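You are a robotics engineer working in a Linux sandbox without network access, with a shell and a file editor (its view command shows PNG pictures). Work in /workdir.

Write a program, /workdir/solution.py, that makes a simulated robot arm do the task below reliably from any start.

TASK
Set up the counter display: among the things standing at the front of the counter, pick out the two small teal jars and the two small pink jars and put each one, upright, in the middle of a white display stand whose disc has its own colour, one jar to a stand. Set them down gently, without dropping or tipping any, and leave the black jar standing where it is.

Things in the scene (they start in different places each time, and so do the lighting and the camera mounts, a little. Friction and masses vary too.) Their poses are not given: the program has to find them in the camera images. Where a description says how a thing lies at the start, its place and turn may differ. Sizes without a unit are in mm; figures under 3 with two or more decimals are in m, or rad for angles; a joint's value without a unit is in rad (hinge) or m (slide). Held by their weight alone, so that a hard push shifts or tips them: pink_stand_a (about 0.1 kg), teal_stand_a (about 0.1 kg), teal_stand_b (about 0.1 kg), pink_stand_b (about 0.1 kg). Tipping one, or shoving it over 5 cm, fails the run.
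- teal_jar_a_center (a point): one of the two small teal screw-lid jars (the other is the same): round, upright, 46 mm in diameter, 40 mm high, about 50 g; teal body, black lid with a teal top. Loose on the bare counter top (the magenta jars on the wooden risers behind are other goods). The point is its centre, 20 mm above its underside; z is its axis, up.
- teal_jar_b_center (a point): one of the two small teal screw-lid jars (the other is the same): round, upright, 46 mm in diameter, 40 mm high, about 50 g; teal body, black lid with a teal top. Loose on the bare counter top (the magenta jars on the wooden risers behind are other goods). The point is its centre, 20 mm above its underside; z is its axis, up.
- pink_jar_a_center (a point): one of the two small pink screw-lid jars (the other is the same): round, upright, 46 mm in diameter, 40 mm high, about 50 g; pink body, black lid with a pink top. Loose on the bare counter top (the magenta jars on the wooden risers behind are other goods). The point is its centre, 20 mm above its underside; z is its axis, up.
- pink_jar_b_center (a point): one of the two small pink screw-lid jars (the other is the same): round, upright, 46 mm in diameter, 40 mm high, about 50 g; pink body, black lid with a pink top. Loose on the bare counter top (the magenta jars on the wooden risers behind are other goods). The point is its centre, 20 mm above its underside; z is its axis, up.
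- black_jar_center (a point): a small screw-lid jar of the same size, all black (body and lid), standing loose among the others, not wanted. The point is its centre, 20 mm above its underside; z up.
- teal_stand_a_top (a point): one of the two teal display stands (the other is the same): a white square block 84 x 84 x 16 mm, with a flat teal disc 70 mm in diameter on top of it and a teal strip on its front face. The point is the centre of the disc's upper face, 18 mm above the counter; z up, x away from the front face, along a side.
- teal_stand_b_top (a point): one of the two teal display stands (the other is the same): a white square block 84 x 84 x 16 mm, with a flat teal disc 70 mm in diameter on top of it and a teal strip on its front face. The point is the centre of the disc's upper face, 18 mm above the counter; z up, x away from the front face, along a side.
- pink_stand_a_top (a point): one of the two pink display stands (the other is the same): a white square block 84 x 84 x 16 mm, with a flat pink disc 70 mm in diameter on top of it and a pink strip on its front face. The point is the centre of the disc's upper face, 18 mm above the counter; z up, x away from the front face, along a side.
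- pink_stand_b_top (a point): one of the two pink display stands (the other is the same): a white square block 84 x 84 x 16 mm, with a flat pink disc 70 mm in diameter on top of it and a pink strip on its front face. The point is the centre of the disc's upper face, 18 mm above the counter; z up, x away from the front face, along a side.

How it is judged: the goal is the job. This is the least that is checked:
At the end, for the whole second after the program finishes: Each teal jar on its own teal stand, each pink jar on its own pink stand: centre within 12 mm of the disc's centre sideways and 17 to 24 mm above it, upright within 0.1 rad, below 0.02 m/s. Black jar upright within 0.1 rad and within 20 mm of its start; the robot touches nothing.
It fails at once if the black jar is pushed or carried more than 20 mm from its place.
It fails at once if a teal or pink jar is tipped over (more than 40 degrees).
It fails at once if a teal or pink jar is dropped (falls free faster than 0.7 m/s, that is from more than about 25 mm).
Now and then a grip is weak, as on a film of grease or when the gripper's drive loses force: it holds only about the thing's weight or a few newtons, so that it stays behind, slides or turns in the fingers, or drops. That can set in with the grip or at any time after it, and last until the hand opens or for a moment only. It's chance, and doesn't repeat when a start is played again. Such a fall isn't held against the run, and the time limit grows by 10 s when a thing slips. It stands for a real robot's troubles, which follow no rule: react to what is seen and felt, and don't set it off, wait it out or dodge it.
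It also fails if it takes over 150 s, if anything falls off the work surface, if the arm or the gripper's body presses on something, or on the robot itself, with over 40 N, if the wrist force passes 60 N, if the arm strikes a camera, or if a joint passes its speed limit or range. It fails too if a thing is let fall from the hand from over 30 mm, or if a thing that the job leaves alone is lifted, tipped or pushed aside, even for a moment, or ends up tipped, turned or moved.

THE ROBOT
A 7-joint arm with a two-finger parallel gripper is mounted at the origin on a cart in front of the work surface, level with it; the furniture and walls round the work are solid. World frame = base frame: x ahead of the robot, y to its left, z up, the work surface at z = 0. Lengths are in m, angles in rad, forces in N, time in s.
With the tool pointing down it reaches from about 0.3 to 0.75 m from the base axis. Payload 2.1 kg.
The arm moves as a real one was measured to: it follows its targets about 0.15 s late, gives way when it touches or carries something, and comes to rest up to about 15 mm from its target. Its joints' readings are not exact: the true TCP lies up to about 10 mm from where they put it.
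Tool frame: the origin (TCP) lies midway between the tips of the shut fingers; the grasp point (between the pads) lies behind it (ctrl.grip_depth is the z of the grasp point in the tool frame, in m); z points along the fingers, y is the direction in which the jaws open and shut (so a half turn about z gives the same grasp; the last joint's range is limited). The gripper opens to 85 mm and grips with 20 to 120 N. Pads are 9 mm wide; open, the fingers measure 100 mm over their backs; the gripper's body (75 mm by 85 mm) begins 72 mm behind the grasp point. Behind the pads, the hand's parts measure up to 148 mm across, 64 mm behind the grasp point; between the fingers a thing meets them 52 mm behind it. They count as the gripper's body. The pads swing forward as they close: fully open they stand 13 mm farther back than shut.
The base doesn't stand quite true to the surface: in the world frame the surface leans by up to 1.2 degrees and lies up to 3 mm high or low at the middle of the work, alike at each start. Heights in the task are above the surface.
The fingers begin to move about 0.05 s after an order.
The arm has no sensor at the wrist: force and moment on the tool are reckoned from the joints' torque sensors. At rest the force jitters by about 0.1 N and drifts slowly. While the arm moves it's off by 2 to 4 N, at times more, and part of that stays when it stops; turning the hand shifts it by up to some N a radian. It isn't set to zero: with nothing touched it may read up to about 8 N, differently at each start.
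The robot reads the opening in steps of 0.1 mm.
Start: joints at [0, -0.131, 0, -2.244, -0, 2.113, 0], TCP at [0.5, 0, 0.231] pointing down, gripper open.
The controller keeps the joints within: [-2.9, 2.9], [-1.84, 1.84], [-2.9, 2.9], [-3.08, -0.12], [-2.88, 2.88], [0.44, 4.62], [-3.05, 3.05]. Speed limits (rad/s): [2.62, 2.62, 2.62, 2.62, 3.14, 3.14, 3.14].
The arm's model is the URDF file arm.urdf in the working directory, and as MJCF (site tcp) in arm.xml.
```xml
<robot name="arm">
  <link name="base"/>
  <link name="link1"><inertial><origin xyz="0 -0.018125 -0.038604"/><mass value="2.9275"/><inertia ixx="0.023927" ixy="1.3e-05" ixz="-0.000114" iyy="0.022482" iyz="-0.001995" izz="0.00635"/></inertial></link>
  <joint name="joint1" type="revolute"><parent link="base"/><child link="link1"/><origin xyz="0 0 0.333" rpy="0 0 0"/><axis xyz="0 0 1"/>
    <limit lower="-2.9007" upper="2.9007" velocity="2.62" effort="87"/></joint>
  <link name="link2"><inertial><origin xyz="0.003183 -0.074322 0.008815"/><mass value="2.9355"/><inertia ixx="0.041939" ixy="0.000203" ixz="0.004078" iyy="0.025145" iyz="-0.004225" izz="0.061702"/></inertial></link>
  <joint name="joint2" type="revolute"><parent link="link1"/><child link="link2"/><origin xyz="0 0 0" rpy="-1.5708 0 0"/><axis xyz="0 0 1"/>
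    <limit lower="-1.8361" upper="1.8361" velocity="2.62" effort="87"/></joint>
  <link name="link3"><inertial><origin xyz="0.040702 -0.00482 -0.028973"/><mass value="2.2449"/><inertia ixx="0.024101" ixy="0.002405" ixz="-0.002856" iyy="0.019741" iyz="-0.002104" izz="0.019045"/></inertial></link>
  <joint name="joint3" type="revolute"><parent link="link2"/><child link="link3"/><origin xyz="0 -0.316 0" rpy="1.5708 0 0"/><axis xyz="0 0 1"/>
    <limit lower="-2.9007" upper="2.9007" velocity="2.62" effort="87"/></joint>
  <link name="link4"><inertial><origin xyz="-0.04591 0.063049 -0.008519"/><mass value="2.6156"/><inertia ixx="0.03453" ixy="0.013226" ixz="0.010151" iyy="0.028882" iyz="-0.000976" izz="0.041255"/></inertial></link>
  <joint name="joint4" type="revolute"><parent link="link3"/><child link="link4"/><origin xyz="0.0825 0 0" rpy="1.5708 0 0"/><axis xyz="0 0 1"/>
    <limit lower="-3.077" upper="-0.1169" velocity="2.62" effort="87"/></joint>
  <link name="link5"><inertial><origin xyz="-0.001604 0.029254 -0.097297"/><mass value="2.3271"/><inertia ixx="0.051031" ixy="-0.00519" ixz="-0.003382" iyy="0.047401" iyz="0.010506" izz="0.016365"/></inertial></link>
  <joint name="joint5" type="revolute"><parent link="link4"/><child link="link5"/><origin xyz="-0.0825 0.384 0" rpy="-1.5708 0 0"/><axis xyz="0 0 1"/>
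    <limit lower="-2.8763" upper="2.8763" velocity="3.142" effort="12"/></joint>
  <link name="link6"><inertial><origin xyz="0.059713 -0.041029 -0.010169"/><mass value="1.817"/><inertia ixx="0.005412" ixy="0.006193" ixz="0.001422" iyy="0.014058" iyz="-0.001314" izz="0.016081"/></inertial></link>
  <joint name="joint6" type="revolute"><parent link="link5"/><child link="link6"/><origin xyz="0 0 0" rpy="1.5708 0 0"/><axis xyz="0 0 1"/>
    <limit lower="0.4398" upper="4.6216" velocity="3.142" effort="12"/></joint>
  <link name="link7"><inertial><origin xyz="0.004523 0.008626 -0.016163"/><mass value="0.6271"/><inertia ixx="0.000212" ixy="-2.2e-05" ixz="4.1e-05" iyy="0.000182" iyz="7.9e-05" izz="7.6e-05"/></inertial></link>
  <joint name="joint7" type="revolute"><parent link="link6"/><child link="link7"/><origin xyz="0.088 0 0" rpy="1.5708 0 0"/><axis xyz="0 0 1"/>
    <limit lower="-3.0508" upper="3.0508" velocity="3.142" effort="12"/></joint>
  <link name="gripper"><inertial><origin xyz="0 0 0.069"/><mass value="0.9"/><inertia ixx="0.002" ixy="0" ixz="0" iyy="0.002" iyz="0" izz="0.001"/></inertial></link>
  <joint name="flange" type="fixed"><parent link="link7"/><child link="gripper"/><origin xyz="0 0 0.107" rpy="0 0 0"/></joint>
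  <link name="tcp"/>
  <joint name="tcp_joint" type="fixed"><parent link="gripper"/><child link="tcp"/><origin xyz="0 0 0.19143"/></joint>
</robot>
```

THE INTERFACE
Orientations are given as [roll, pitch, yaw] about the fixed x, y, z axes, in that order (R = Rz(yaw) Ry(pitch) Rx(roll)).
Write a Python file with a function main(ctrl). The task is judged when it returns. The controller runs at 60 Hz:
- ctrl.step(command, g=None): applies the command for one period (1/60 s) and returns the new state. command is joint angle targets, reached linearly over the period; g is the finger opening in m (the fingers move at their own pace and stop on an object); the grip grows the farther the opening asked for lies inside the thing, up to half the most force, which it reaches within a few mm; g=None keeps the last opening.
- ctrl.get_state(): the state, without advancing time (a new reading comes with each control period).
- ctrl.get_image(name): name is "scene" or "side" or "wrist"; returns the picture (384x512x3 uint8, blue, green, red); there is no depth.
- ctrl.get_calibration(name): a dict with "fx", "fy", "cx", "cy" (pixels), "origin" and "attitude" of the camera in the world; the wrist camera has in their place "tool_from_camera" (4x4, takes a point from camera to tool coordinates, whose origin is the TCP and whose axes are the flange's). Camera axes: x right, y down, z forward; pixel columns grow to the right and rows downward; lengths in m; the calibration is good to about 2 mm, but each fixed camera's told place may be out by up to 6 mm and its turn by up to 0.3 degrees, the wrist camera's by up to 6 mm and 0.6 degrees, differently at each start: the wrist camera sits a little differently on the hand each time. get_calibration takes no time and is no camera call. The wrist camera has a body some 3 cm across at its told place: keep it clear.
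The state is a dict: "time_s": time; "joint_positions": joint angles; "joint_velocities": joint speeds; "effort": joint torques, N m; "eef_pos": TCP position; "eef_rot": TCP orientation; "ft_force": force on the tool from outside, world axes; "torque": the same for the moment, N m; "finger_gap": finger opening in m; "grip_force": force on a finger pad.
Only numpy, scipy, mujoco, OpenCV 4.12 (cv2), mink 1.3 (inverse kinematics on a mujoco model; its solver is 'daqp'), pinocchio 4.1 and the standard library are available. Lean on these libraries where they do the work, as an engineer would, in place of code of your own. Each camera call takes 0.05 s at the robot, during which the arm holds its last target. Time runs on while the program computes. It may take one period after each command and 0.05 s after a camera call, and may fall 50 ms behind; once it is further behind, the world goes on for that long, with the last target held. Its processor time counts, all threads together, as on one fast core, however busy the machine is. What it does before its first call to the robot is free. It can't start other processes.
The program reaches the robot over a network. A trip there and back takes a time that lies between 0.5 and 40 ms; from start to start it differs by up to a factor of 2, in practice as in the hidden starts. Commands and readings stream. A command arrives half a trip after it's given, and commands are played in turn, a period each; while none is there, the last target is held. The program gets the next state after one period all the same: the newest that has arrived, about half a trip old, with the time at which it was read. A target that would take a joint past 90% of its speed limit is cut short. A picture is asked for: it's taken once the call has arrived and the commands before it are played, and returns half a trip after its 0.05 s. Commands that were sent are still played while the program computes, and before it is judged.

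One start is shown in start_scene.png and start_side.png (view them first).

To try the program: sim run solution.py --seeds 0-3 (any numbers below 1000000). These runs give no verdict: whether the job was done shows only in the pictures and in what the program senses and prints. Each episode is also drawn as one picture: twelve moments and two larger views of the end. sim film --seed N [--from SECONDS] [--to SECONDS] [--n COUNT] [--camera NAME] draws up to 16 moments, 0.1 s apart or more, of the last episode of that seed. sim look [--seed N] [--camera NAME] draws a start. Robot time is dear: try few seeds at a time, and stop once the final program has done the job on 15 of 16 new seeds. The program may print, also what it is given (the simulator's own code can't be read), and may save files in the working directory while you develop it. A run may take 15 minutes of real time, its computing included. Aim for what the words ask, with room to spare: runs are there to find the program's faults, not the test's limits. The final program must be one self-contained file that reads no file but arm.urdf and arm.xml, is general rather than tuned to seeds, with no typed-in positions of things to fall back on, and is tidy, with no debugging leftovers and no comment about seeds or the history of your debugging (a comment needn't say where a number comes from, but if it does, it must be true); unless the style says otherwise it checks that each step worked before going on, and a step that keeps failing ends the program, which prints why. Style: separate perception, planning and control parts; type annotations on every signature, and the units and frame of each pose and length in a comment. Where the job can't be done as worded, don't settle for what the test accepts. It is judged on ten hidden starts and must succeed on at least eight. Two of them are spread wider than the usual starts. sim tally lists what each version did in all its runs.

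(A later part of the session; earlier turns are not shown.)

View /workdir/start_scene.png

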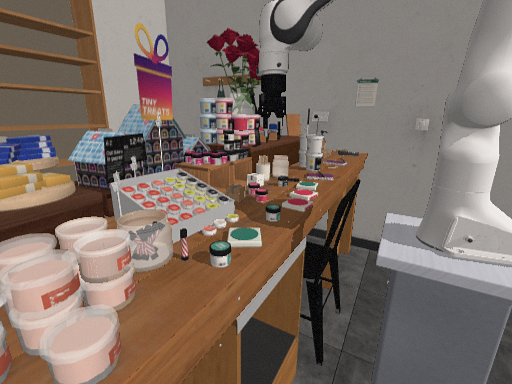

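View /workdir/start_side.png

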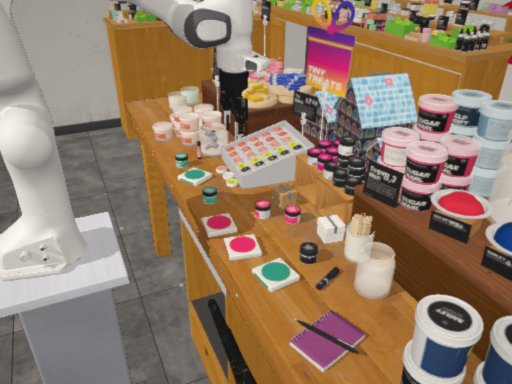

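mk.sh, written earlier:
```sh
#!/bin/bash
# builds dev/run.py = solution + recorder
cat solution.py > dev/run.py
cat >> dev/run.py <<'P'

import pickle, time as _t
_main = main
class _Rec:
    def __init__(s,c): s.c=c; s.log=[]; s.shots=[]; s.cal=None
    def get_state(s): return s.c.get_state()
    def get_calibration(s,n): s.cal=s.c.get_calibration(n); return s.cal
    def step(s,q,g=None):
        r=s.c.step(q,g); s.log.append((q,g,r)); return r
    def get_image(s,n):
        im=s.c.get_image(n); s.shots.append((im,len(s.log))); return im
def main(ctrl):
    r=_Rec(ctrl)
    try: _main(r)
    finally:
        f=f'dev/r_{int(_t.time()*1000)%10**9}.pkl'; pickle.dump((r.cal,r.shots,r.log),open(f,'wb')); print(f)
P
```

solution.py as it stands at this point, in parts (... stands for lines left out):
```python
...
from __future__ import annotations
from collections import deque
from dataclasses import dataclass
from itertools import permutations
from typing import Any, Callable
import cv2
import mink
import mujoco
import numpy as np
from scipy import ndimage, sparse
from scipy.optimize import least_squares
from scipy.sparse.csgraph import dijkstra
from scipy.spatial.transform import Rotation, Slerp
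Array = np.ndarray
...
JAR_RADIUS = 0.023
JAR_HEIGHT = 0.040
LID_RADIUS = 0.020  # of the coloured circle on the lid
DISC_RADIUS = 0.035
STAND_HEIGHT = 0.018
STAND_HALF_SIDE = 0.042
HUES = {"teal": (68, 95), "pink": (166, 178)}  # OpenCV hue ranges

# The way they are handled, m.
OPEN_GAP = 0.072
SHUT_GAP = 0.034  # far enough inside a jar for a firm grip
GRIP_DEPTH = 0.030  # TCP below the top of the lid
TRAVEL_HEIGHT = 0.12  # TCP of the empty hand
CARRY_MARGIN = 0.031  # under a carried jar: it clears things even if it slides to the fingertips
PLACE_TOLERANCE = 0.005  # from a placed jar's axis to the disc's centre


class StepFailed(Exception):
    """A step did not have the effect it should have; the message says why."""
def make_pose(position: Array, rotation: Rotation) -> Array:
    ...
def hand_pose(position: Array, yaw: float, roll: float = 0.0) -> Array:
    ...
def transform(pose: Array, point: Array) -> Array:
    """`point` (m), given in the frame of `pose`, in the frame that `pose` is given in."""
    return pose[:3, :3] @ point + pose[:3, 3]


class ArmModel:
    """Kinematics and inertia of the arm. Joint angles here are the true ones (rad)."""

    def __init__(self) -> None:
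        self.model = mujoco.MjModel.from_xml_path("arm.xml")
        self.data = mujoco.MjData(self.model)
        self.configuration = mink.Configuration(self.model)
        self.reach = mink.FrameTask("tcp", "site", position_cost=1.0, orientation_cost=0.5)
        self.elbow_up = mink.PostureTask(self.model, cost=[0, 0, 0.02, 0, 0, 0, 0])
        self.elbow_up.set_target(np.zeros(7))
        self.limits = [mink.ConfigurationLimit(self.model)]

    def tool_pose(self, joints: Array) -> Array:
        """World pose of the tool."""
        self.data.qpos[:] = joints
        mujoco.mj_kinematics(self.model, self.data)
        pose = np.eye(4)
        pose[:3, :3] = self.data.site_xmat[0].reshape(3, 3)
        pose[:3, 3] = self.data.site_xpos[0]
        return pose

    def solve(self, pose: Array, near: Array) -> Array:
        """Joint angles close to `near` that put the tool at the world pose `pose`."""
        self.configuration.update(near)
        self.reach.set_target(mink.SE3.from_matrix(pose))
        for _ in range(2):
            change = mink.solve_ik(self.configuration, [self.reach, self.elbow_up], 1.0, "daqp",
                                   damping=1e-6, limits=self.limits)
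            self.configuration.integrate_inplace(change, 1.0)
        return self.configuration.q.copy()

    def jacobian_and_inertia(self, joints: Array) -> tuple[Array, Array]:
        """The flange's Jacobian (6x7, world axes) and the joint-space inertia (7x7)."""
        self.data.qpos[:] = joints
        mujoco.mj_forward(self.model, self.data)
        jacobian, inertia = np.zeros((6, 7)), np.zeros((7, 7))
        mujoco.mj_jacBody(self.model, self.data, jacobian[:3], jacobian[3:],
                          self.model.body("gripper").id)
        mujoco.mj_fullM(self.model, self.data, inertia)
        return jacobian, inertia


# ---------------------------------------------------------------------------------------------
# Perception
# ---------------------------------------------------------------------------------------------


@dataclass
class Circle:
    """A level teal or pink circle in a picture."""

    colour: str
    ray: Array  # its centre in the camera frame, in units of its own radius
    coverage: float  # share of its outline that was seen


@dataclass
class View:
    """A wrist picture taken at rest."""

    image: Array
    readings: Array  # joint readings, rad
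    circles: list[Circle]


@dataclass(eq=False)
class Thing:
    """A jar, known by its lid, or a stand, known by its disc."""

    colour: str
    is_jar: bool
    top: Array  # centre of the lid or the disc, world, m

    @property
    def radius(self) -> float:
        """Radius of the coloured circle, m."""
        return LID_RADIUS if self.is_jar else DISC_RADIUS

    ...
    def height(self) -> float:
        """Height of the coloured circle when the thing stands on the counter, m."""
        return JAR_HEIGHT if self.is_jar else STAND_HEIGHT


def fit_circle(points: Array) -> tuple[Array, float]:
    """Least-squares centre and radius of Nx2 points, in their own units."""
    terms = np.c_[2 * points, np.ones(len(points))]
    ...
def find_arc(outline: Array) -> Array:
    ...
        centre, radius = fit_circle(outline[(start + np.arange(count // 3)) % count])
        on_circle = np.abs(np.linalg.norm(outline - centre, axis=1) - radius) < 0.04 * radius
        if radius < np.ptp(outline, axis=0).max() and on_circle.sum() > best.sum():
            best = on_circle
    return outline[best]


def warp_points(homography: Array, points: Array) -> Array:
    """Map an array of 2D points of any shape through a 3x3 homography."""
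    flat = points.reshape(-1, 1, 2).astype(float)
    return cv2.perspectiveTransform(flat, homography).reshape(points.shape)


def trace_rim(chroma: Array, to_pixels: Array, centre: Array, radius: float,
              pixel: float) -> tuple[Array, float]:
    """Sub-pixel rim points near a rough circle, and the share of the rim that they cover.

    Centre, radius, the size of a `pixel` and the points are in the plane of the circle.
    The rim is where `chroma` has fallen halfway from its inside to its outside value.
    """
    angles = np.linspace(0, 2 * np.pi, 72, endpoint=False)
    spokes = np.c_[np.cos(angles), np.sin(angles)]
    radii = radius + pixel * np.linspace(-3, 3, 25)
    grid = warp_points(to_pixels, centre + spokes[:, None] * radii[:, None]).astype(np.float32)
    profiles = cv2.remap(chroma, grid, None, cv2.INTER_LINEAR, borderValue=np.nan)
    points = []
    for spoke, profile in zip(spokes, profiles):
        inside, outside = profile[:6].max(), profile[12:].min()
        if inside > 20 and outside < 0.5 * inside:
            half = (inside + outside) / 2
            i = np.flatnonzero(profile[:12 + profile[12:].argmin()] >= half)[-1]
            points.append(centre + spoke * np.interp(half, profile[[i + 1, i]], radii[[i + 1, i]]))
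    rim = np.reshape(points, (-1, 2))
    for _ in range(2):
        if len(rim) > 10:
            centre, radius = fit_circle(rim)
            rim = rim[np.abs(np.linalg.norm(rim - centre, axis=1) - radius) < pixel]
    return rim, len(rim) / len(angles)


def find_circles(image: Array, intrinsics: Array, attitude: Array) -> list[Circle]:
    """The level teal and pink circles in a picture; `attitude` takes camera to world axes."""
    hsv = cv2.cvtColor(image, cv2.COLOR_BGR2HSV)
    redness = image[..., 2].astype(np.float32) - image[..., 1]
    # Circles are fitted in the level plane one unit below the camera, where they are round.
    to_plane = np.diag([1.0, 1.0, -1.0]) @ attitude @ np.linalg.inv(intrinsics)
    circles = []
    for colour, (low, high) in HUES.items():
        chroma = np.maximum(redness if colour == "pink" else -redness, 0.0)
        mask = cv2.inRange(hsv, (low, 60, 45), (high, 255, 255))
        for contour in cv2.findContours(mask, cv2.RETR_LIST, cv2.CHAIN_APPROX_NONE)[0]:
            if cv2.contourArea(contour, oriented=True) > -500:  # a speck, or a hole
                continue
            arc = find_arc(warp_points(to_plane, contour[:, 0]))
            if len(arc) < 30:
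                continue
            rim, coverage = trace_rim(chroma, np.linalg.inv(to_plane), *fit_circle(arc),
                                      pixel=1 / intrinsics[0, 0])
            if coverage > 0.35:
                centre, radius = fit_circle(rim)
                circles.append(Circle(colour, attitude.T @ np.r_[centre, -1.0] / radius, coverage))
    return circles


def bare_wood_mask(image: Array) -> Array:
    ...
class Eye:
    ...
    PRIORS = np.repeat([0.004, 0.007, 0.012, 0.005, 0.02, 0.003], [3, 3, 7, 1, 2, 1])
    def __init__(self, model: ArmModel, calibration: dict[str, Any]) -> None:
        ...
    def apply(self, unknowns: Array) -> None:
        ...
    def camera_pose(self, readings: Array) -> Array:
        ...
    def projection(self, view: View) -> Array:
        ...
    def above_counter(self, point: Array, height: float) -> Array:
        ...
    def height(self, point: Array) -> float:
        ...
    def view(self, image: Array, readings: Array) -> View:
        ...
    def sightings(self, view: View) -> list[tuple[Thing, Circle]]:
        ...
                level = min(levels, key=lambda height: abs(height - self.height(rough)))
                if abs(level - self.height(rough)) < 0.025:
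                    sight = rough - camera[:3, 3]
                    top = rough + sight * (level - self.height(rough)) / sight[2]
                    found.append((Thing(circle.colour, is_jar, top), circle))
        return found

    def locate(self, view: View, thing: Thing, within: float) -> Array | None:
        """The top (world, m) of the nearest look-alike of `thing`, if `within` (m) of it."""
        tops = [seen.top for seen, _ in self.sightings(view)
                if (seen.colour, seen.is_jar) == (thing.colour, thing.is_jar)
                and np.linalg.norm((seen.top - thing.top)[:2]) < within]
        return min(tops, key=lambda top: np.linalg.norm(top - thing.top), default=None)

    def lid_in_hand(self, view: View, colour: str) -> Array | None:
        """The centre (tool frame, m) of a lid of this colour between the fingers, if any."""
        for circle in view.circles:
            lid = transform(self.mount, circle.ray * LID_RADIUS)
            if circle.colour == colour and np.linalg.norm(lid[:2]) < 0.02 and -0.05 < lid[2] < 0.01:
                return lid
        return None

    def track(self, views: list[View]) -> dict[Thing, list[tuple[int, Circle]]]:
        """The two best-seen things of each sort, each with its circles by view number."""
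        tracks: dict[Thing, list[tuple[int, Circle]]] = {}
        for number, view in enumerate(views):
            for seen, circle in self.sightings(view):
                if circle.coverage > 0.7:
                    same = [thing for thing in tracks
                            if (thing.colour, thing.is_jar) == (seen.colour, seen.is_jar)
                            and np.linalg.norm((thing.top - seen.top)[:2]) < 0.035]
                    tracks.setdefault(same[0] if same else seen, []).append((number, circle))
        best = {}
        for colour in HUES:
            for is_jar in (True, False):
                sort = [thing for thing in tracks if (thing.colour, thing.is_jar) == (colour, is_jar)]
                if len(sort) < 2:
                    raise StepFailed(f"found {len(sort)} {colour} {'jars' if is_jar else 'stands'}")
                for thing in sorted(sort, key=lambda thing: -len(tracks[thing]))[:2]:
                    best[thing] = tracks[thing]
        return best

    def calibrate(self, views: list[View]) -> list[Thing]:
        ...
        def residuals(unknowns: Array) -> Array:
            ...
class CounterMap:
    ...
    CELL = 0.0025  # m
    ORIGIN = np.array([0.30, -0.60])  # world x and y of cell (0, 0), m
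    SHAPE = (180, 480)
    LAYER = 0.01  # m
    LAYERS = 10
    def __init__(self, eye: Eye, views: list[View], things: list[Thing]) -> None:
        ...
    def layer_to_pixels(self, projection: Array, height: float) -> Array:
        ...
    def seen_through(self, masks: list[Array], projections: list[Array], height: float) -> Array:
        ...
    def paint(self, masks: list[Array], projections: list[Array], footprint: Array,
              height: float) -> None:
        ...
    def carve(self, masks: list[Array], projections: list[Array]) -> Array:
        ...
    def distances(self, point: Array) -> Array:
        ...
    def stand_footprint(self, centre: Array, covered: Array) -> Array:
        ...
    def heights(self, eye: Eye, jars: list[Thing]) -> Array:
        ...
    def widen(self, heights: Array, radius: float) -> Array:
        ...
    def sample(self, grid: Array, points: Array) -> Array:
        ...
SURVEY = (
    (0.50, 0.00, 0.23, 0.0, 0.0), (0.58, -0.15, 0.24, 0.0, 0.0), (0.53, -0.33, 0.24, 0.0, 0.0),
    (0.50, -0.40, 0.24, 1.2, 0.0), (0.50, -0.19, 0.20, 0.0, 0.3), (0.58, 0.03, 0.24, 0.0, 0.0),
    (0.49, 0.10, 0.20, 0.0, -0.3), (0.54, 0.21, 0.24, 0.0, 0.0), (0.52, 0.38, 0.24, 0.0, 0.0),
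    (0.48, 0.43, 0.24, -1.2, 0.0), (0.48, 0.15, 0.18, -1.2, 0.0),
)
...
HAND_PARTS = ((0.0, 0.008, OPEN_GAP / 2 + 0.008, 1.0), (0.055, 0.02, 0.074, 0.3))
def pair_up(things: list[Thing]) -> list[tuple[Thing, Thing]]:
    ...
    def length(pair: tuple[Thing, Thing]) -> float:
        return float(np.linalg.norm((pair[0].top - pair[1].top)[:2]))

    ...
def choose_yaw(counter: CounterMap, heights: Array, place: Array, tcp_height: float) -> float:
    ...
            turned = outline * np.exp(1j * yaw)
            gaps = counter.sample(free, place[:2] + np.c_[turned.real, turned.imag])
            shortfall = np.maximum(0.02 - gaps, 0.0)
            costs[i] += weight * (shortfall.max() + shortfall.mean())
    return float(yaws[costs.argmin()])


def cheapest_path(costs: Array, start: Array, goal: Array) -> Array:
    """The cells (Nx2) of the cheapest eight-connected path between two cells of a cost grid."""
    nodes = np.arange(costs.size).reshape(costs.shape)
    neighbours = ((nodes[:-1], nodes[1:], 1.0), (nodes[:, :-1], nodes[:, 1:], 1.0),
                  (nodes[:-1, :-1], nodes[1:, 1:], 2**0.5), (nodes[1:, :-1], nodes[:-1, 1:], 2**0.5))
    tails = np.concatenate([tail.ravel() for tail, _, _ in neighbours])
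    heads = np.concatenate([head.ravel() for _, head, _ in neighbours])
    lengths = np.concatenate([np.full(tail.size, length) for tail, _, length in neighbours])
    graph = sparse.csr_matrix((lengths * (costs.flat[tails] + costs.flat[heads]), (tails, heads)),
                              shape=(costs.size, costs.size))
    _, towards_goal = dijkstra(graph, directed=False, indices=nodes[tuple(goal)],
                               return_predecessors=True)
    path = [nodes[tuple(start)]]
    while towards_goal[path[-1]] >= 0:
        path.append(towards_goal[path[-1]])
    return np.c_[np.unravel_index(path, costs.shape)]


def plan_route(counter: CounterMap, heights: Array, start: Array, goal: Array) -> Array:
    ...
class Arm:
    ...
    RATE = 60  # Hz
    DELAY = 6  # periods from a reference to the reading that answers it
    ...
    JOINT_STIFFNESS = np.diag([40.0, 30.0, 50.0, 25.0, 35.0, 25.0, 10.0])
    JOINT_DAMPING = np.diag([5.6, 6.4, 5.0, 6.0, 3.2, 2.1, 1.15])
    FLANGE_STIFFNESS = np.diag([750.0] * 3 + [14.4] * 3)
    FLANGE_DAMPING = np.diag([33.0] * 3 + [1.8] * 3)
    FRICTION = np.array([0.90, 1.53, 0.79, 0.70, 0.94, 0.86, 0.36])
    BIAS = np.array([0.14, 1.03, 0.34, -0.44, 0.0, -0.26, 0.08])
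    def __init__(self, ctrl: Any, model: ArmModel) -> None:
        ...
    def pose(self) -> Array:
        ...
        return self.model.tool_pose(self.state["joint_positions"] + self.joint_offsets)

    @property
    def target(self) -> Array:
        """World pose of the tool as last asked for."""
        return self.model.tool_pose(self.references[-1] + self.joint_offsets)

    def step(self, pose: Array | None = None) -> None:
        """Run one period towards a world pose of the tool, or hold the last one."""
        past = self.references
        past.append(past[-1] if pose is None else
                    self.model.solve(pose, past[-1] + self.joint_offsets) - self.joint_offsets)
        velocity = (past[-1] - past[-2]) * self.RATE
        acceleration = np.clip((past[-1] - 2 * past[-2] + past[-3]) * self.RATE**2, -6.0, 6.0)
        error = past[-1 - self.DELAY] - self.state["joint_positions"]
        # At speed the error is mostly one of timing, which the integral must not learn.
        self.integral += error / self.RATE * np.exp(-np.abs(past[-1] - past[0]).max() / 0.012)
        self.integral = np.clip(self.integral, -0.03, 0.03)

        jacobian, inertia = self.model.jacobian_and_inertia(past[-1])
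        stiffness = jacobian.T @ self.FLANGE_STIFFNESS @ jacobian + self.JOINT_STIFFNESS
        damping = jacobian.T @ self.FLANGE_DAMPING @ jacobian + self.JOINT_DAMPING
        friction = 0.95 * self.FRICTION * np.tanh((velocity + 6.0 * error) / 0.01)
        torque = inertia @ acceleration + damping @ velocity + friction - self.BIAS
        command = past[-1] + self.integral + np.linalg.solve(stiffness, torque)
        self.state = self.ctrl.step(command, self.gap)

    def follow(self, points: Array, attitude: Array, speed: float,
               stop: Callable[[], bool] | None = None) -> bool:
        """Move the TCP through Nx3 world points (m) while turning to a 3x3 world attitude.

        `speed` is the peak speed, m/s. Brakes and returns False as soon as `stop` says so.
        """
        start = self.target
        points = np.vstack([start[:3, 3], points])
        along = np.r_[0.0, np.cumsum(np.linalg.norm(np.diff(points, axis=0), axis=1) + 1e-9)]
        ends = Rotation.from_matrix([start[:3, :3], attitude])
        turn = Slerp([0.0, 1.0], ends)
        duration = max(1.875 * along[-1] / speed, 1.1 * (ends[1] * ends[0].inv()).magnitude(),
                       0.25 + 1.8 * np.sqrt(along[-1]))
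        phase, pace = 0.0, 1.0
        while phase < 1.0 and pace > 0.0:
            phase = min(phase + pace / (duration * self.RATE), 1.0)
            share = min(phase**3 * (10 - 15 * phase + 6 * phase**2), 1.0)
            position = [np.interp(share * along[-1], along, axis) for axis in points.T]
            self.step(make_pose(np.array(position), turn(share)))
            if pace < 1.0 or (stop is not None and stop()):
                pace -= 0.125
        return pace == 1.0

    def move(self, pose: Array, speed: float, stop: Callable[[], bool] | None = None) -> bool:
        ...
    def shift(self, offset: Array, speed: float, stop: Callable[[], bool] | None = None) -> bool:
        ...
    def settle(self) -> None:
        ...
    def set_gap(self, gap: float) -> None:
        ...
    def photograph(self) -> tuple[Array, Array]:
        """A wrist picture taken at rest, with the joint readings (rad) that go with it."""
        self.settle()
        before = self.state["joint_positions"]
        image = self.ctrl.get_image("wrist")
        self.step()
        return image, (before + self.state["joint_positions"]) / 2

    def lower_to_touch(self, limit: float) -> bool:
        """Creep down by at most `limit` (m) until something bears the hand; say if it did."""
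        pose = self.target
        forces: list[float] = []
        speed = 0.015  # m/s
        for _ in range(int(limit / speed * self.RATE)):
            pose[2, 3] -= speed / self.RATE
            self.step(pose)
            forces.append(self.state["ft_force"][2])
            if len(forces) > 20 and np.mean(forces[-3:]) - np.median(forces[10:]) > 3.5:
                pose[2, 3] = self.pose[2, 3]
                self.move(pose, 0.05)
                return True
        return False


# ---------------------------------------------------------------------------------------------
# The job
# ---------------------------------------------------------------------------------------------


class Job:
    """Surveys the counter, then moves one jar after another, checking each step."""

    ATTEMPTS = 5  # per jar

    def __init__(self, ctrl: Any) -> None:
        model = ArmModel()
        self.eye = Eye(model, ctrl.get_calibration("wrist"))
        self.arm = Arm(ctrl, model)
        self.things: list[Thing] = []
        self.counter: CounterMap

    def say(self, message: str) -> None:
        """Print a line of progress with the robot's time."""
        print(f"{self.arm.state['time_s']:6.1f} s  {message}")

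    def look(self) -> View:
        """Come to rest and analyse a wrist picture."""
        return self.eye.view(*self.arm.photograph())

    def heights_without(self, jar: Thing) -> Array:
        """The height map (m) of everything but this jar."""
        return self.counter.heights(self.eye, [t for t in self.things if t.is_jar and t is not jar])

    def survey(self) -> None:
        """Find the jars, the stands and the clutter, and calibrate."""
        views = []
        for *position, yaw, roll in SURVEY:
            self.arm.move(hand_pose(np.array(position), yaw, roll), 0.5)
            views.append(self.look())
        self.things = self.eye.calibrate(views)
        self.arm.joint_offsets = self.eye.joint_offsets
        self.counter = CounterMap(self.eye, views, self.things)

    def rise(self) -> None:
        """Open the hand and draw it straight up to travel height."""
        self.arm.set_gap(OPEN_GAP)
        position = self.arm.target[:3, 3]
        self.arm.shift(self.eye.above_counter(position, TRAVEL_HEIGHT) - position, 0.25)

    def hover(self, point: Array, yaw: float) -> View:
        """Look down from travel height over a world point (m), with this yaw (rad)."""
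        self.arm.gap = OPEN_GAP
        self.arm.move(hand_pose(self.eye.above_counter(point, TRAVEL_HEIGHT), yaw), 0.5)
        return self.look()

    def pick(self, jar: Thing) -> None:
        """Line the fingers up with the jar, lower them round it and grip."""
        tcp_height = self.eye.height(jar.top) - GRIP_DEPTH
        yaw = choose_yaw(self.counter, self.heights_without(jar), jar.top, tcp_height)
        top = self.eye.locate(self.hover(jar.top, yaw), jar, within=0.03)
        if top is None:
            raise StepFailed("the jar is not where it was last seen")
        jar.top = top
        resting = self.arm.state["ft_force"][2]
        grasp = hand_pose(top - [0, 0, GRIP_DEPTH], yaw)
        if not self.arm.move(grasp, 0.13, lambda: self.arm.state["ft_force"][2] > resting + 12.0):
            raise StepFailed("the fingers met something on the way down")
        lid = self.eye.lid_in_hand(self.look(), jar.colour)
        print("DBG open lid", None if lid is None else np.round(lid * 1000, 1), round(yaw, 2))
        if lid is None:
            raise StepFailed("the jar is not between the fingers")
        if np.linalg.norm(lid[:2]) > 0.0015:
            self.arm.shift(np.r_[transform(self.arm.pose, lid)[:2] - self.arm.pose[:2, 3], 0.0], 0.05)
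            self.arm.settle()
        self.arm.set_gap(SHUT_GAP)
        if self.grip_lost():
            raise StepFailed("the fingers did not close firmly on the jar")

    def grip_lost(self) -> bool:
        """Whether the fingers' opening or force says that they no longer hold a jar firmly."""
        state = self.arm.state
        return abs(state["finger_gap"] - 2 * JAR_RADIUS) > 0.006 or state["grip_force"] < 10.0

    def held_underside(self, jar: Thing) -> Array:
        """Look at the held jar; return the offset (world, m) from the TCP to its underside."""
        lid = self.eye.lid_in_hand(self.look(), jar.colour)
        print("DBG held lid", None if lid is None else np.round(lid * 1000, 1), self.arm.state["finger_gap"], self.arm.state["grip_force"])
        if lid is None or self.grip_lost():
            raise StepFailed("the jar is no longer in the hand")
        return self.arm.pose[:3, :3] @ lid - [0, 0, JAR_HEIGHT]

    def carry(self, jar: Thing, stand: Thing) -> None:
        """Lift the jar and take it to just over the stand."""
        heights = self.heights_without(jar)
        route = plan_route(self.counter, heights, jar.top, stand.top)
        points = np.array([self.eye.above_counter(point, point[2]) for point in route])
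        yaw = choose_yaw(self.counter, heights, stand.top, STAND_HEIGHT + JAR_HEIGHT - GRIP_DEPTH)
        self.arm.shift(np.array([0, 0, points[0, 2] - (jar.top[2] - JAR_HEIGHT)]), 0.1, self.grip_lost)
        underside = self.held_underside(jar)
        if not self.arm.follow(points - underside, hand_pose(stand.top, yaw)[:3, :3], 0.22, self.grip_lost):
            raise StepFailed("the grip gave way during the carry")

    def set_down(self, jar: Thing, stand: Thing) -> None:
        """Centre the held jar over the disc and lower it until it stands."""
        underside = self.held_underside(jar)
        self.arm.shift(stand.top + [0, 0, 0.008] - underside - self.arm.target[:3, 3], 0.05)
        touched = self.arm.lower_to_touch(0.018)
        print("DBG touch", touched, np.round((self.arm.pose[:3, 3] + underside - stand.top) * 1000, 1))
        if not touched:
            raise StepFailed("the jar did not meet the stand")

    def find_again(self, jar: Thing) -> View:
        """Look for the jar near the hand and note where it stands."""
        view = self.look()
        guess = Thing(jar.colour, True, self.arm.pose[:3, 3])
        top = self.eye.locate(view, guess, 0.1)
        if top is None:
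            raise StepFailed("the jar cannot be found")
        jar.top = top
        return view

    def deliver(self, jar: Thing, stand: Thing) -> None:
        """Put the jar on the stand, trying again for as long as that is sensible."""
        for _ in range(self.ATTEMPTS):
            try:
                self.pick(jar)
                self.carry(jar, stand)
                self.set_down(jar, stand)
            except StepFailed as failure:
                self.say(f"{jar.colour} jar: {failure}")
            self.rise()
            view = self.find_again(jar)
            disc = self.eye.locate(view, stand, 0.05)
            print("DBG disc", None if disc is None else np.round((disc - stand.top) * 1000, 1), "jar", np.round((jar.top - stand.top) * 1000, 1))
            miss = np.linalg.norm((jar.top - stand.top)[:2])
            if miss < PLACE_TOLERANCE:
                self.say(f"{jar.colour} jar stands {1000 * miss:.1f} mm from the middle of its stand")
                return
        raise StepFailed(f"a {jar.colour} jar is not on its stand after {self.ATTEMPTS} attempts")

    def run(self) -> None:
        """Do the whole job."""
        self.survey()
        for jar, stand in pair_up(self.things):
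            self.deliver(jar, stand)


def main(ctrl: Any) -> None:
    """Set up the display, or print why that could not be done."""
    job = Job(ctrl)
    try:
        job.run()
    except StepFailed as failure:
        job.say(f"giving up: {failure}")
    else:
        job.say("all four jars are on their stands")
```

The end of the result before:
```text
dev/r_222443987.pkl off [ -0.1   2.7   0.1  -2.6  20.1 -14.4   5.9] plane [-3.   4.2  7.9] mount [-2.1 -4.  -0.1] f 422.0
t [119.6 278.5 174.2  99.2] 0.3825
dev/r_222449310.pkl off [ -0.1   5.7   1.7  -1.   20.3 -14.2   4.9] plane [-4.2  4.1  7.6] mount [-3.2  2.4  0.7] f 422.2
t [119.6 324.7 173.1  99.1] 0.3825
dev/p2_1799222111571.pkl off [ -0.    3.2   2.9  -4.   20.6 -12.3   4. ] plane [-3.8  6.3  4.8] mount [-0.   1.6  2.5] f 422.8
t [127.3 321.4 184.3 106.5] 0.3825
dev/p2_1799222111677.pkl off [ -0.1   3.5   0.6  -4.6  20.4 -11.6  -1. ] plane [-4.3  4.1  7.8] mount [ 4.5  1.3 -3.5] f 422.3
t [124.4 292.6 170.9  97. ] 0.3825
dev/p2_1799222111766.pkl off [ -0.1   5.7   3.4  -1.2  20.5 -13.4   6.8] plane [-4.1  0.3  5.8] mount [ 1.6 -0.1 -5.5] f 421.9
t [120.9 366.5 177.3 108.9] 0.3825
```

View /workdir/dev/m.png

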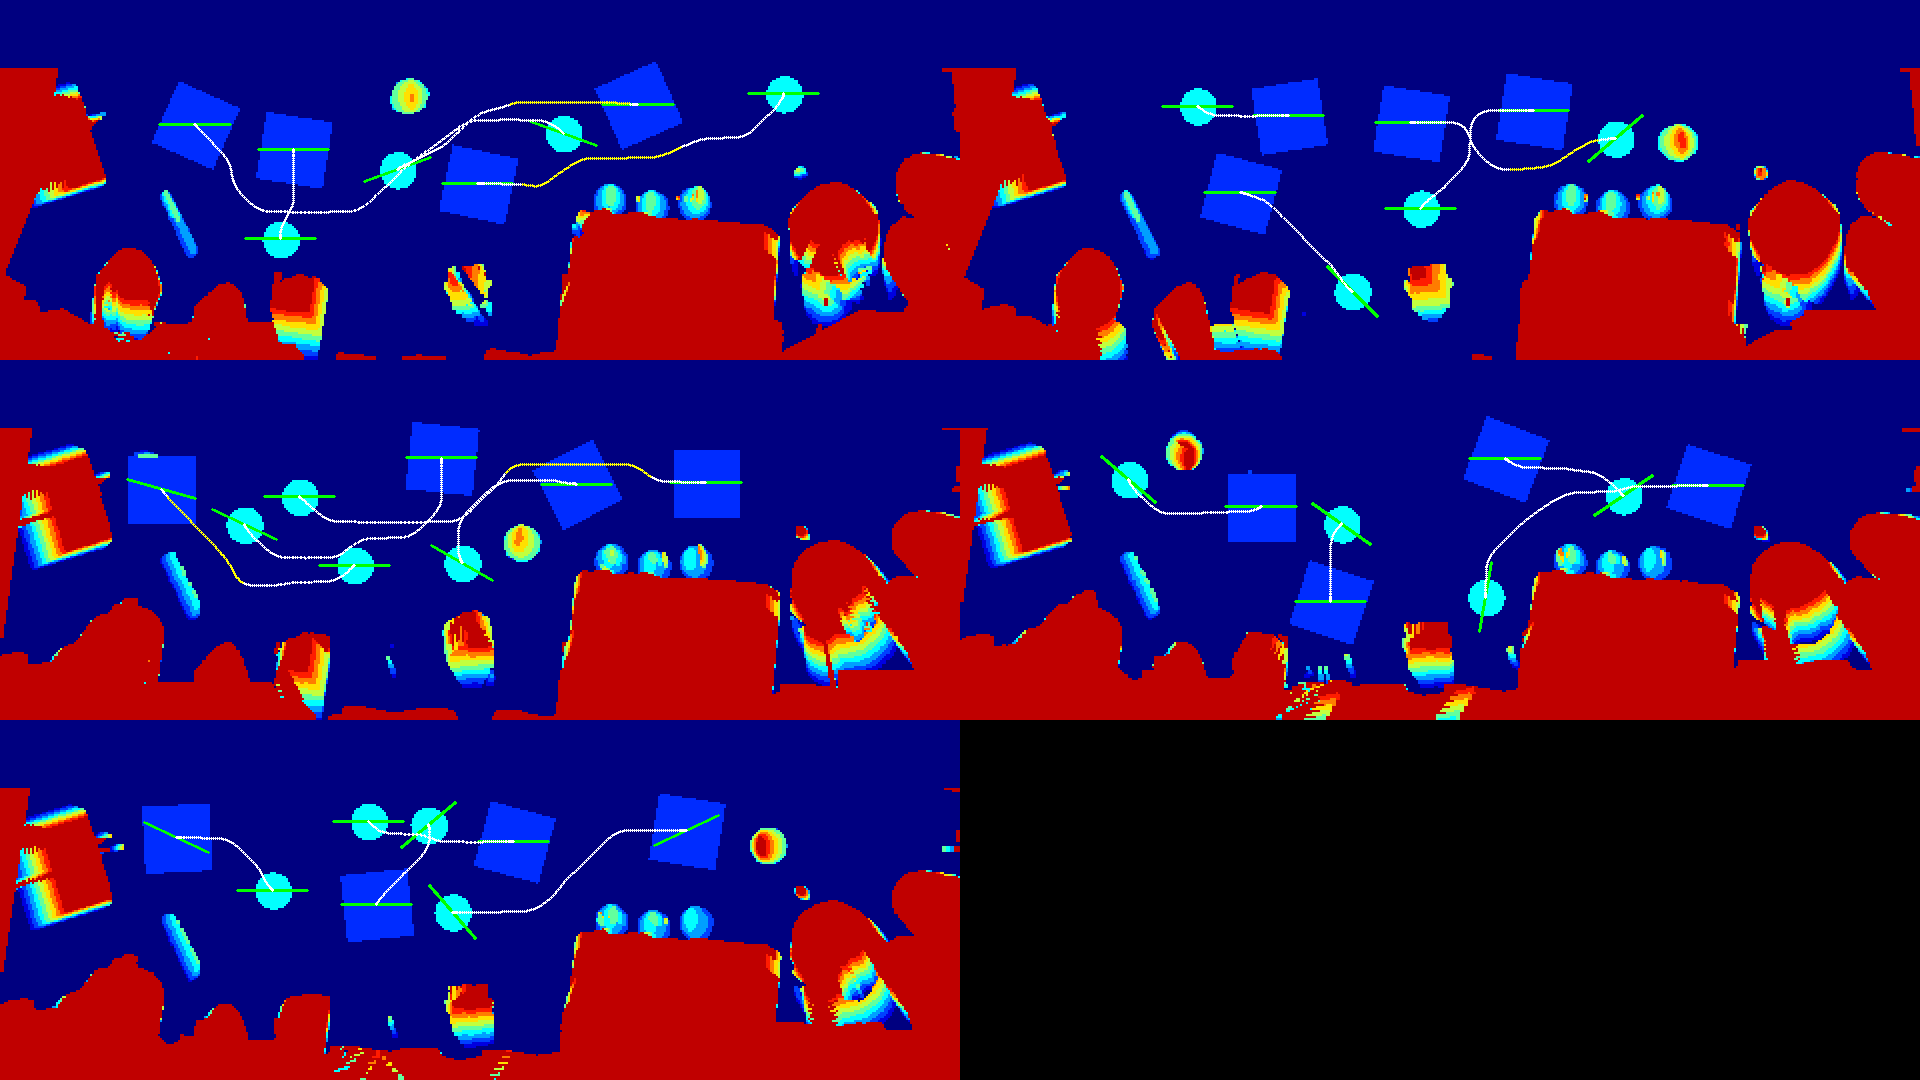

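```bash
cd /workdir; python3 - <<'E'
s=open('solution.py').read()
def cut(a,b,new):
    global s
    i=s.index(a);j=s.index(b,i) if b else len(s);s=s[:i]+new+s[j:]
def rep(a,b):
    global s
    assert a in s,a
    s=s.replace(a,b)
rep("TRAVEL_HEIGHT = 0.12","TRAVEL_HEIGHT = 0.13")
rep("OPEN_GAP = 0.072\n","OPEN_GAP = 0.072\nRELEASE_GAP = 0.060\n")
rep("inside > 20","inside > 12");rep("(low, 60, 45)","(low, 50, 35)");rep("1.1 * (ends[1]","1.25 * (ends[1]")
rep('"""A level teal or pink circle in a picture."""','"""A teal or pink circle in a picture."""')
rep("coverage: float  # share of its outline that was seen","coverage: float  # share of its outline that fits a level circle")
rep('''def warp_points(''','''def fit_tilted_circle(outline: Array) -> tuple[Array, float] | None:
    """Centre and long half-axis of an Nx2 outline, if it is an ellipse and clearly not round."""
    scale = 1000.0  # OpenCV's fit wants numbers the size of pixel coordinates
    centre, axes, degrees = cv2.fitEllipse((outline * scale).astype(np.float32))
    offsets = outline * scale - centre
    turned = (offsets[:, 0] + 1j * offsets[:, 1]) * np.exp(-1j * np.radians(degrees))
    misfit = np.hypot(2 * turned.real / axes[0], 2 * turned.imag / axes[1]) - 1
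    if 0.6 < min(axes) / max(axes) < 0.94 and misfit.std() < 0.02:
        return np.array(centre) / scale, max(axes) / 2 / scale
    return None


def warp_points(''')
rep('"""The level teal and pink circles in','"""The teal and pink circles in')
cut("            arc = find_arc(warp","    return circles",'''            outline = warp_points(to_plane, contour[:, 0])
            fit, coverage = fit_tilted_circle(outline), 0.0
            if fit is None and len(arc := find_arc(outline)) > 30:
                rim, coverage = trace_rim(chroma, np.linalg.inv(to_plane), *fit_circle(arc),
                                          pixel=1 / intrinsics[0, 0])
                fit = fit_circle(rim) if coverage > 0.35 else None
            if fit is not None:
                circles.append(Circle(colour, attitude.T @ np.r_[fit[0], -1.0] / fit[1], coverage))
''')
cut("    def locate(","    def lid_in_hand",'''    def look_alikes(self, view: View, thing: Thing) -> list[Array]:
        """The tops (world, m) of the things of this one's sort in a view, nearest to it first."""
        tops = [seen.top for seen, _ in self.sightings(view) if seen.sort == thing.sort]
        return sorted(tops, key=thing.distance)

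''')
rep('''    @property
    def radius(self)''','''    @property
    def sort(self) -> tuple[str, bool]:
        """What identical things have in common."""
        return self.colour, self.is_jar

    @property
    def radius(self)''')
rep('''JAR_HEIGHT if self.is_jar else STAND_HEIGHT
''','''JAR_HEIGHT if self.is_jar else STAND_HEIGHT

    def distance(self, point: Array) -> float:
        """Sideways distance (m) from the thing's centre to a world point (m)."""
        return float(np.linalg.norm(self.top[:2] - point[:2]))
''')
rep('''tracks
                            if (thing.colour, thing.is_jar) == (seen.colour, seen.is_jar)
                            and np.linalg.norm((thing.top - seen.top)[:2]) < 0.035]''','''tracks
                            if thing.sort == seen.sort and thing.distance(seen.top) < 0.035]''')
rep("sort = [thing for thing in tracks if (thing.colour, thing.is_jar) == (colour, is_jar)]","alike = [thing for thing in tracks if thing.sort == (colour, is_jar)]")
rep("len(sort)","len(alike)");rep("sorted(sort,","sorted(alike,")
rep("float(np.linalg.norm((pair[0].top - pair[1].top)[:2]))","pair[0].distance(pair[1].top)")
rep('''def cheapest_path(''','''def nearest_bare_spot(counter: CounterMap, heights: Array, point: Array) -> Array | None:
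    """World x and y (m) of the place nearest to `point` with room to set a jar down and let go."""
    roomy = ((counter.widen(heights, RELEASE_GAP / 2 + 0.014) == 0)
             & (counter.points[..., 0] > counter.front_edge + 0.04))
    return counter.points[roomy][counter.distances(point)[roomy].argmin()] if roomy.any() else None


def cheapest_path(''')
rep('''    def lower_to_touch(self, limit: float) -> bool:
        """Creep down by at most `limit` (m) until something bears the hand; say if it did."""''','''    def lower_to_touch(self, lowest: float) -> bool:
        """Creep down until something bears the hand, at most to world z `lowest` (m); say if it did."""''')
rep("for _ in range(int(limit / speed * self.RATE)):","while pose[2, 3] > lowest:")
rep('''    def step(self, pose''','''    def hand_empty(self) -> bool:
        """Whether nothing keeps the fingers from the opening asked for."""
        return self.state["finger_gap"] < self.gap + 0.002

    def grip_weak(self) -> bool:
        """Whether the opening or the force says that the fingers have no firm hold on a jar."""
        return abs(self.state["finger_gap"] - 2 * JAR_RADIUS) > 0.006 or self.state["grip_force"] < 35.0

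    def step(self, pose''')
cut("class Job:","def main(",'''class Job:
    """Surveys the counter, then moves one jar after another, checking each step."""

    ATTEMPTS = 6  # per jar

    def __init__(self, ctrl: Any) -> None:
        model = ArmModel()
        self.eye = Eye(model, ctrl.get_calibration("wrist"))
        self.arm = Arm(ctrl, model)
        self.things: list[Thing] = []
        self.counter: CounterMap

    def say(self, message: str) -> None:
        """Print a line of progress with the robot's time."""
        print(f"{self.arm.state['time_s']:6.1f} s  {message}")

    def look(self) -> View:
        """Come to rest and analyse a wrist picture."""
        return self.eye.view(*self.arm.photograph())

    def look_from(self, position: Array, yaw: float, roll: float = 0.0) -> View:
        """Take the empty hand to a world position (m), yaw and roll (rad), and look."""
        self.arm.gap = OPEN_GAP
        self.arm.move(hand_pose(position, yaw, roll), 0.5)
        return self.look()

    def other_jars(self, jar: Thing) -> list[Thing]:
        """The wanted jars but this one."""
        return [thing for thing in self.things if thing.is_jar and thing is not jar]

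    def obstacles(self, jar: Thing) -> Array:
        """The height map (m) of everything but this jar."""
        return self.counter.heights(self.eye, self.other_jars(jar))

    def survey(self) -> None:
        """Find the jars, the stands and the clutter, and calibrate; look twice if need be."""
        views: list[View] = []
        for shift in ((0.0, 0.0, 0.0), (0.03, -0.04, 0.0)):  # world, m
            views += [self.look_from(np.add(position, shift), yaw, roll)
                      for *position, yaw, roll in SURVEY]
            try:
                self.things = self.eye.calibrate(views)
            except StepFailed as failure:
                self.say(f"survey: {failure}")
            else:
                self.arm.joint_offsets = self.eye.joint_offsets
                self.counter = CounterMap(self.eye, views, self.things)
                return
        raise StepFailed("the survey failed twice")

    def pick(self, jar: Thing) -> None:
        """Line the fingers up with the jar, lower them round it and grip."""
        tcp_height = self.eye.height(jar.top) - GRIP_DEPTH
        yaw = choose_yaw(self.counter, self.obstacles(jar), jar.top, tcp_height)
        view = self.look_from(self.eye.above_counter(jar.top, TRAVEL_HEIGHT), yaw)
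        tops = self.eye.look_alikes(view, jar)
        if not tops or jar.distance(tops[0]) > 0.02:
            raise StepFailed("it is not where it was last seen")
        jar.top = tops[0]

        most = self.arm.state["ft_force"][2] + 10.0  # N
        if not self.arm.move(hand_pose(jar.top - [0, 0, GRIP_DEPTH], yaw), 0.13,
                             stop=lambda: self.arm.state["ft_force"][2] > most):
            raise StepFailed("the fingers met something on the way down")
        lid = self.eye.lid_in_hand(self.look(), jar.colour)
        if lid is None:
            raise StepFailed("it is not between the fingers")
        if np.linalg.norm(lid[:2]) > 0.0015:
            self.arm.shift(self.arm.pose[:3, :2] @ lid[:2], 0.05)
            self.arm.settle()

        self.arm.set_gap(SHUT_GAP)
        if self.arm.grip_weak():
            self.arm.set_gap(OPEN_GAP)
            raise StepFailed("the fingers did not close firmly on it")

    def held_lid(self, jar: Thing) -> Array | None:
        """The centre of the held jar's lid (tool frame, m), or None if it cannot be made out."""
        lid = self.eye.lid_in_hand(self.look(), jar.colour)
        if self.arm.hand_empty():
            raise StepFailed("it slipped out of the hand")
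        return lid

    def lift(self, jar: Thing) -> bool:
        """Raise the jar clear of its support; say whether it came along firmly."""
        self.arm.shift(np.array([0.0, 0.0, CARRY_MARGIN]), 0.1, stop=self.arm.grip_weak)
        lid = self.held_lid(jar)
        return lid is not None and lid[2] < 0.012 - GRIP_DEPTH and not self.arm.grip_weak()

    def carry(self, jar: Thing, spot: Array, stop: Callable[[], bool]) -> bool:
        """Take the held jar to over `spot` (world, m); False if `stop` cut the move short."""
        heights = self.obstacles(jar)
        tcp_over_underside = JAR_HEIGHT - GRIP_DEPTH
        route = plan_route(self.counter, heights, self.arm.target[:3, 3], spot)
        points = np.array([self.eye.above_counter(point, point[2] + tcp_over_underside)
                           for point in route])
        yaw = choose_yaw(self.counter, heights, spot, self.eye.height(spot) + tcp_over_underside)
        return self.arm.follow(points, hand_pose(spot, yaw)[:3, :3], 0.2, stop)

    def landing_spot(self, jar: Thing, stand: Thing) -> Array:
        """The nearest level place (world, m) for the held jar: bare counter, or its stand."""
        here = self.arm.target[:3, 3]
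        bare = nearest_bare_spot(self.counter, self.obstacles(jar), here)
        if bare is None or stand.distance(here) < np.linalg.norm(bare - here[:2]) + 0.02:
            return stand.top
        return self.eye.above_counter(bare, 0.0)

    def set_down(self, jar: Thing, spot: Array) -> None:
        """Centre the held jar over `spot` (world, m), lower it until it stands, and let go."""
        lid = self.held_lid(jar)
        if lid is not None:
            underside = transform(self.arm.target, lid) - [0, 0, JAR_HEIGHT]
            offset = spot + [0, 0, 0.008] - underside
            self.arm.shift(offset, 0.08, stop=self.arm.hand_empty)
        # At its lowest the hand has the jar standing, even one that slides up the fingers unfelt.
        if not self.arm.lower_to_touch(spot[2] + JAR_HEIGHT - GRIP_DEPTH - 0.007):
            self.say(f"{jar.colour} jar: no touch felt, letting go at the lowest point")
        self.arm.set_gap(RELEASE_GAP)

    def transfer(self, jar: Thing, stand: Thing) -> None:
        """One try at moving the jar to the stand. A weak grip ends it at the nearest level place."""
        self.pick(jar)
        spot = jar.top - [0, 0, JAR_HEIGHT]
        if not self.lift(jar):
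            self.say(f"{jar.colour} jar: weak grip while lifting, putting it back")
        elif self.carry(jar, stand.top, stop=self.arm.grip_weak):
            spot = stand.top
        elif not self.arm.hand_empty():
            self.say(f"{jar.colour} jar: weak grip while carrying, setting it down")
            spot = self.landing_spot(jar, stand)
            self.carry(jar, spot, stop=self.arm.hand_empty)
        self.set_down(jar, spot)

    def withdraw(self) -> None:
        """Draw the empty hand straight up to travel height, and open it there."""
        position = self.arm.target[:3, 3]
        self.arm.shift(self.eye.above_counter(position, TRAVEL_HEIGHT) - position, 0.25)
        self.arm.set_gap(OPEN_GAP)

    def find(self, jar: Thing) -> View:
        """Note where the jar stands now, looking from here and then from the nearest survey poses."""
        jar.top = self.arm.pose[:3, 3]
        nearest = sorted(SURVEY, key=lambda pose: jar.distance(np.array(pose)))[:4]
        for pose in [None, *nearest]:
            view = self.look() if pose is None else self.look_from(np.array(pose[:3]), *pose[3:])
            for top in self.eye.look_alikes(view, jar):
                if all(other.distance(top) > JAR_RADIUS for other in self.other_jars(jar)):
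                    jar.top = top
                    return view
        raise StepFailed(f"a {jar.colour} jar is lost or lies on its side")

    def is_placed(self, jar: Thing, stand: Thing) -> bool:
        """Look from where the hand is whether the jar stands in the middle of the stand."""
        discs = self.eye.look_alikes(self.find(jar), stand)
        if discs and stand.distance(discs[0]) < 0.05:
            print("DBG disc", np.round((discs[0] - stand.top) * 1000, 1))
            stand.top = discs[0]
        miss = stand.distance(jar.top)
        self.say(f"{jar.colour} jar is {1000 * miss:.1f} mm from the middle of its stand")
        return miss < PLACE_TOLERANCE

    def deliver(self, jar: Thing, stand: Thing) -> None:
        """Put the jar on the stand, trying again until it is seen to be there."""
        for _ in range(self.ATTEMPTS):
            try:
                self.transfer(jar, stand)
            except StepFailed as failure:
                self.say(f"{jar.colour} jar: {failure}")
            self.withdraw()
            if self.is_placed(jar, stand):
                return
        raise StepFailed(f"a {jar.colour} jar is not on its stand after {self.ATTEMPTS} attempts")

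    def run(self) -> None:
        """Do the whole job, then go over the display once more."""
        self.survey()
        pairs = pair_up(self.things)
        for jar, stand in pairs:
            self.deliver(jar, stand)
        for jar, stand in sorted(pairs[:-1], key=lambda pair: pair[1].top[1]):
            self.arm.move(hand_pose(self.eye.above_counter(stand.top, TRAVEL_HEIGHT), 0.0), 0.5)
            if not self.is_placed(jar, stand):
                self.deliver(jar, stand)


''')
rep('''        if self.arm.hand_empty():
            raise StepFailed("it slipped''','''        print("DBG held", None if lid is None else np.round(lid * 1000, 1), round(self.arm.state["grip_force"]))
        if self.arm.hand_empty():
            raise StepFailed("it slipped''')
open('solution.py','w').write(s)
E
python3 dev/off.py dev/r_* dev/p2_* | grep off; dev/mk.sh; sim run dev/run.py --seeds 7-10
```

```text
dev/r_222443987.pkl off [ -0.1   2.7   0.1  -2.6  20.1 -14.4   5.9] plane [-3.   4.2  7.9] mount [-2.1 -4.  -0.1] f 422.0
dev/r_222449310.pkl off [ -0.1   5.7   1.8  -1.   20.3 -14.2   4.9] plane [-4.2  4.   7.6] mount [-3.2  2.4  0.7] f 422.2
dev/p2_1799222111571.pkl off [ -0.    3.1   2.9  -4.   20.6 -12.3   4. ] plane [-3.8  6.3  4.8] mount [-0.1  1.6  2.5] f 422.8
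dev/p2_1799222111677.pkl off [ -0.1   3.5   0.6  -4.6  20.4 -11.6  -1. ] plane [-4.3  4.   7.8] mount [ 4.5  1.3 -3.5] f 422.3
dev/p2_1799222111766.pkl off [ -0.1   5.8   3.4  -1.2  20.5 -13.4   6.8] plane [-4.1  0.2  5.7] mount [ 1.6 -0.1 -5.5] f 421.9
seed 7: ran (64.72 s, 0.82 s of it while the program computed)
  peaks (forces smoothed over 0.04 s; joint_speed as a share of its limit): {'wrist_N': 9.65, 'joint_speed': 0.61}
  printed:
    DBG held [  0.3  -0.1 -28.5] 64
    DBG held [  0.3  -0.1 -28.5] 64
    DBG disc [-0.1  0.   0. ]
      26.4 s  teal jar is 1.2 mm from the middle of its stand
    DBG held [  0.1  -0.2 -28.6] 64
    DBG held [  0.2  -0.2 -28.6] 64
    DBG disc [-0.2  0.1  0. ]
      36.4 s  teal jar is 1.2 mm from the middle of its stand
    DBG held [ -0.1  -0.2 -25.4] 69
    DBG held [ -0.1  -0.2 -25.3] 69
    DBG disc [-0.1  0.1  0. ]
      47.3 s  pink jar is 1.2 mm from the middle of its stand
    DBG held [  0.3  -0.1 -28.6] 63
    DBG held [  0.3  -0.1 -28.6] 63
    DBG disc [-0.2  0.   0. ]
      58.8 s  pink jar is 0.9 mm from the middle of its stand
    DBG disc [-0.1 -0.  -0. ]
      60.7 s  teal jar is 1.2 mm from the middle of its stand
    DBG disc [-0. -0.  0.]
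      61.9 s  pink jar is 1.2 mm from the middle of its stand
    DBG disc [-0. -0. -0.]
      63.3 s  teal jar is 1.2 mm from the middle of its stand
      63.3 s  all four jars are on their stands
    dev/r_222806600.pkl
seed 8: ran (76.07 s, 0.87 s of it while the program computed)
  peaks (forces smoothed over 0.04 s; joint_speed as a share of its limit): {'wrist_N': 7.78, 'joint_speed': 0.72}
  printed:
    DBG held [ -0.2   0.2 -28.7] 64
    DBG held [ -0.2   0.2 -28.7] 64
    DBG disc [-0.1  0.   0. ]
      28.2 s  pink jar is 1.5 mm from the middle of its stand
    DBG held [  0.2   0.2 -28.5] 63
    DBG held [  0.2   0.2 -28.5] 63
    DBG disc [-0.  -0.1  0. ]
      39.9 s  teal jar is 1.0 mm from the middle of its stand
    DBG held [  0.7   0.3 -29.3] 64
    DBG held [  0.7   0.2 -29.4] 64
    DBG disc [ 0.  -0.1  0. ]
      52.0 s  pink jar is 0.9 mm from the middle of its stand
    DBG held [  0.7   0.2 -28.6] 64
    DBG held [  0.6   0.3 -28.7] 64
    DBG disc [-0.2 -0.1  0. ]
      64.3 s  teal jar is 1.0 mm from the middle of its stand
    DBG disc [-0.1 -0.  -0. ]
      65.8 s  pink jar is 1.5 mm from the middle of its stand
    DBG disc [-0.2  0.1 -0. ]
      72.8 s  pink jar is 0.9 mm from the middle of its stand
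    DBG disc [-0.1 -0.  -0. ]
      74.6 s  teal jar is 1.1 mm from the middle of its stand
      74.6 s  all four jars are on their stands
    dev/r_222814754.pkl
seed 9: ran (65.44 s, 0.77 s of it while the program computed)
  peaks (forces smoothed over 0.04 s; joint_speed as a share of its limit): {'wrist_N': 9.22, 'joint_speed': 0.74}
  printed:
    DBG held [  0.2   0.2 -29.2] 64
    DBG held [  0.1   0.2 -29.2] 64
    DBG disc [ 0.1 -0.   0. ]
      26.2 s  teal jar is 0.5 mm from the middle of its stand
    DBG held [  0.4   0.2 -29.6] 63
    DBG held [  0.4   0.3 -29.5] 63
    DBG disc [ 0.1 -0.   0. ]
      36.0 s  pink jar is 0.9 mm from the middle of its stand
    DBG held [  0.7   0.3 -29.3] 64
    DBG held [  0.7   0.3 -29.3] 64
    DBG disc [-0.  -0.1  0. ]
      46.1 s  pink jar is 0.8 mm from the middle of its stand
    DBG held [  1.1   0.3 -29.4] 64
    DBG held [  1.    0.3 -29.4] 64
    DBG disc [ 0.  -0.1  0. ]
      59.4 s  teal jar is 0.8 mm from the middle of its stand
    DBG disc [-0.1 -0.  -0. ]
      60.9 s  teal jar is 0.6 mm from the middle of its stand
    DBG disc [0.1 0.  0. ]
      62.4 s  pink jar is 0.9 mm from the middle of its stand
    DBG disc [0. 0. 0.]
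      64.0 s  pink jar is 0.8 mm from the middle of its stand
      64.0 s  all four jars are on their stands
    dev/r_222803561.pkl
seed 10: ran (68.81 s, 0.82 s of it while the program computed)
  peaks (forces smoothed over 0.04 s; joint_speed as a share of its limit): {'wrist_N': 8.36, 'joint_speed': 0.64}
  printed:
    DBG held [ -0.3   0.  -28.9] 64
    DBG held [ -0.3   0.1 -28.9] 64
    DBG disc [-0.  0.  0.]
      26.6 s  teal jar is 1.2 mm from the middle of its stand
    DBG held [  0.6   0.1 -28.7] 64
    DBG held [  0.6   0.1 -28.7] 64
    DBG disc [-0.1  0.   0. ]
      36.3 s  teal jar is 1.1 mm from the middle of its stand
    DBG held [  0.6   0.2 -29.5] 64
    DBG held [  0.6   0.1 -29.5] 64
    DBG disc [-0.1  0.   0. ]
      48.0 s  pink jar is 1.3 mm from the middle of its stand
    DBG held [  0.5   0.1 -29. ] 64
    DBG held [  0.3   0.1 -29.3] 64
    DBG disc [ 0.1 -0.   0. ]
      63.7 s  pink jar is 1.1 mm from the middle of its stand
    DBG disc [0.  0.1 0. ]
      65.0 s  teal jar is 1.2 mm from the middle of its stand
    DBG disc [ 0. -0.  0.]
      66.1 s  pink jar is 1.2 mm from the middle of its stand
    DBG disc [-0.1 -0.  -0. ]
      67.4 s  teal jar is 1.2 mm from the middle of its stand
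      67.4 s  all four jars are on their stands
    dev/r_222805133.pkl
seed 7 drawn, picture: /workdir/pics/film_12_7.png
seed 8 drawn, picture: /workdir/pics/film_12_8.png
seed 9 drawn, picture: /workdir/pics/film_12_9.png
seed 10 drawn, picture: /workdir/pics/film_12_10.png
4 run
```

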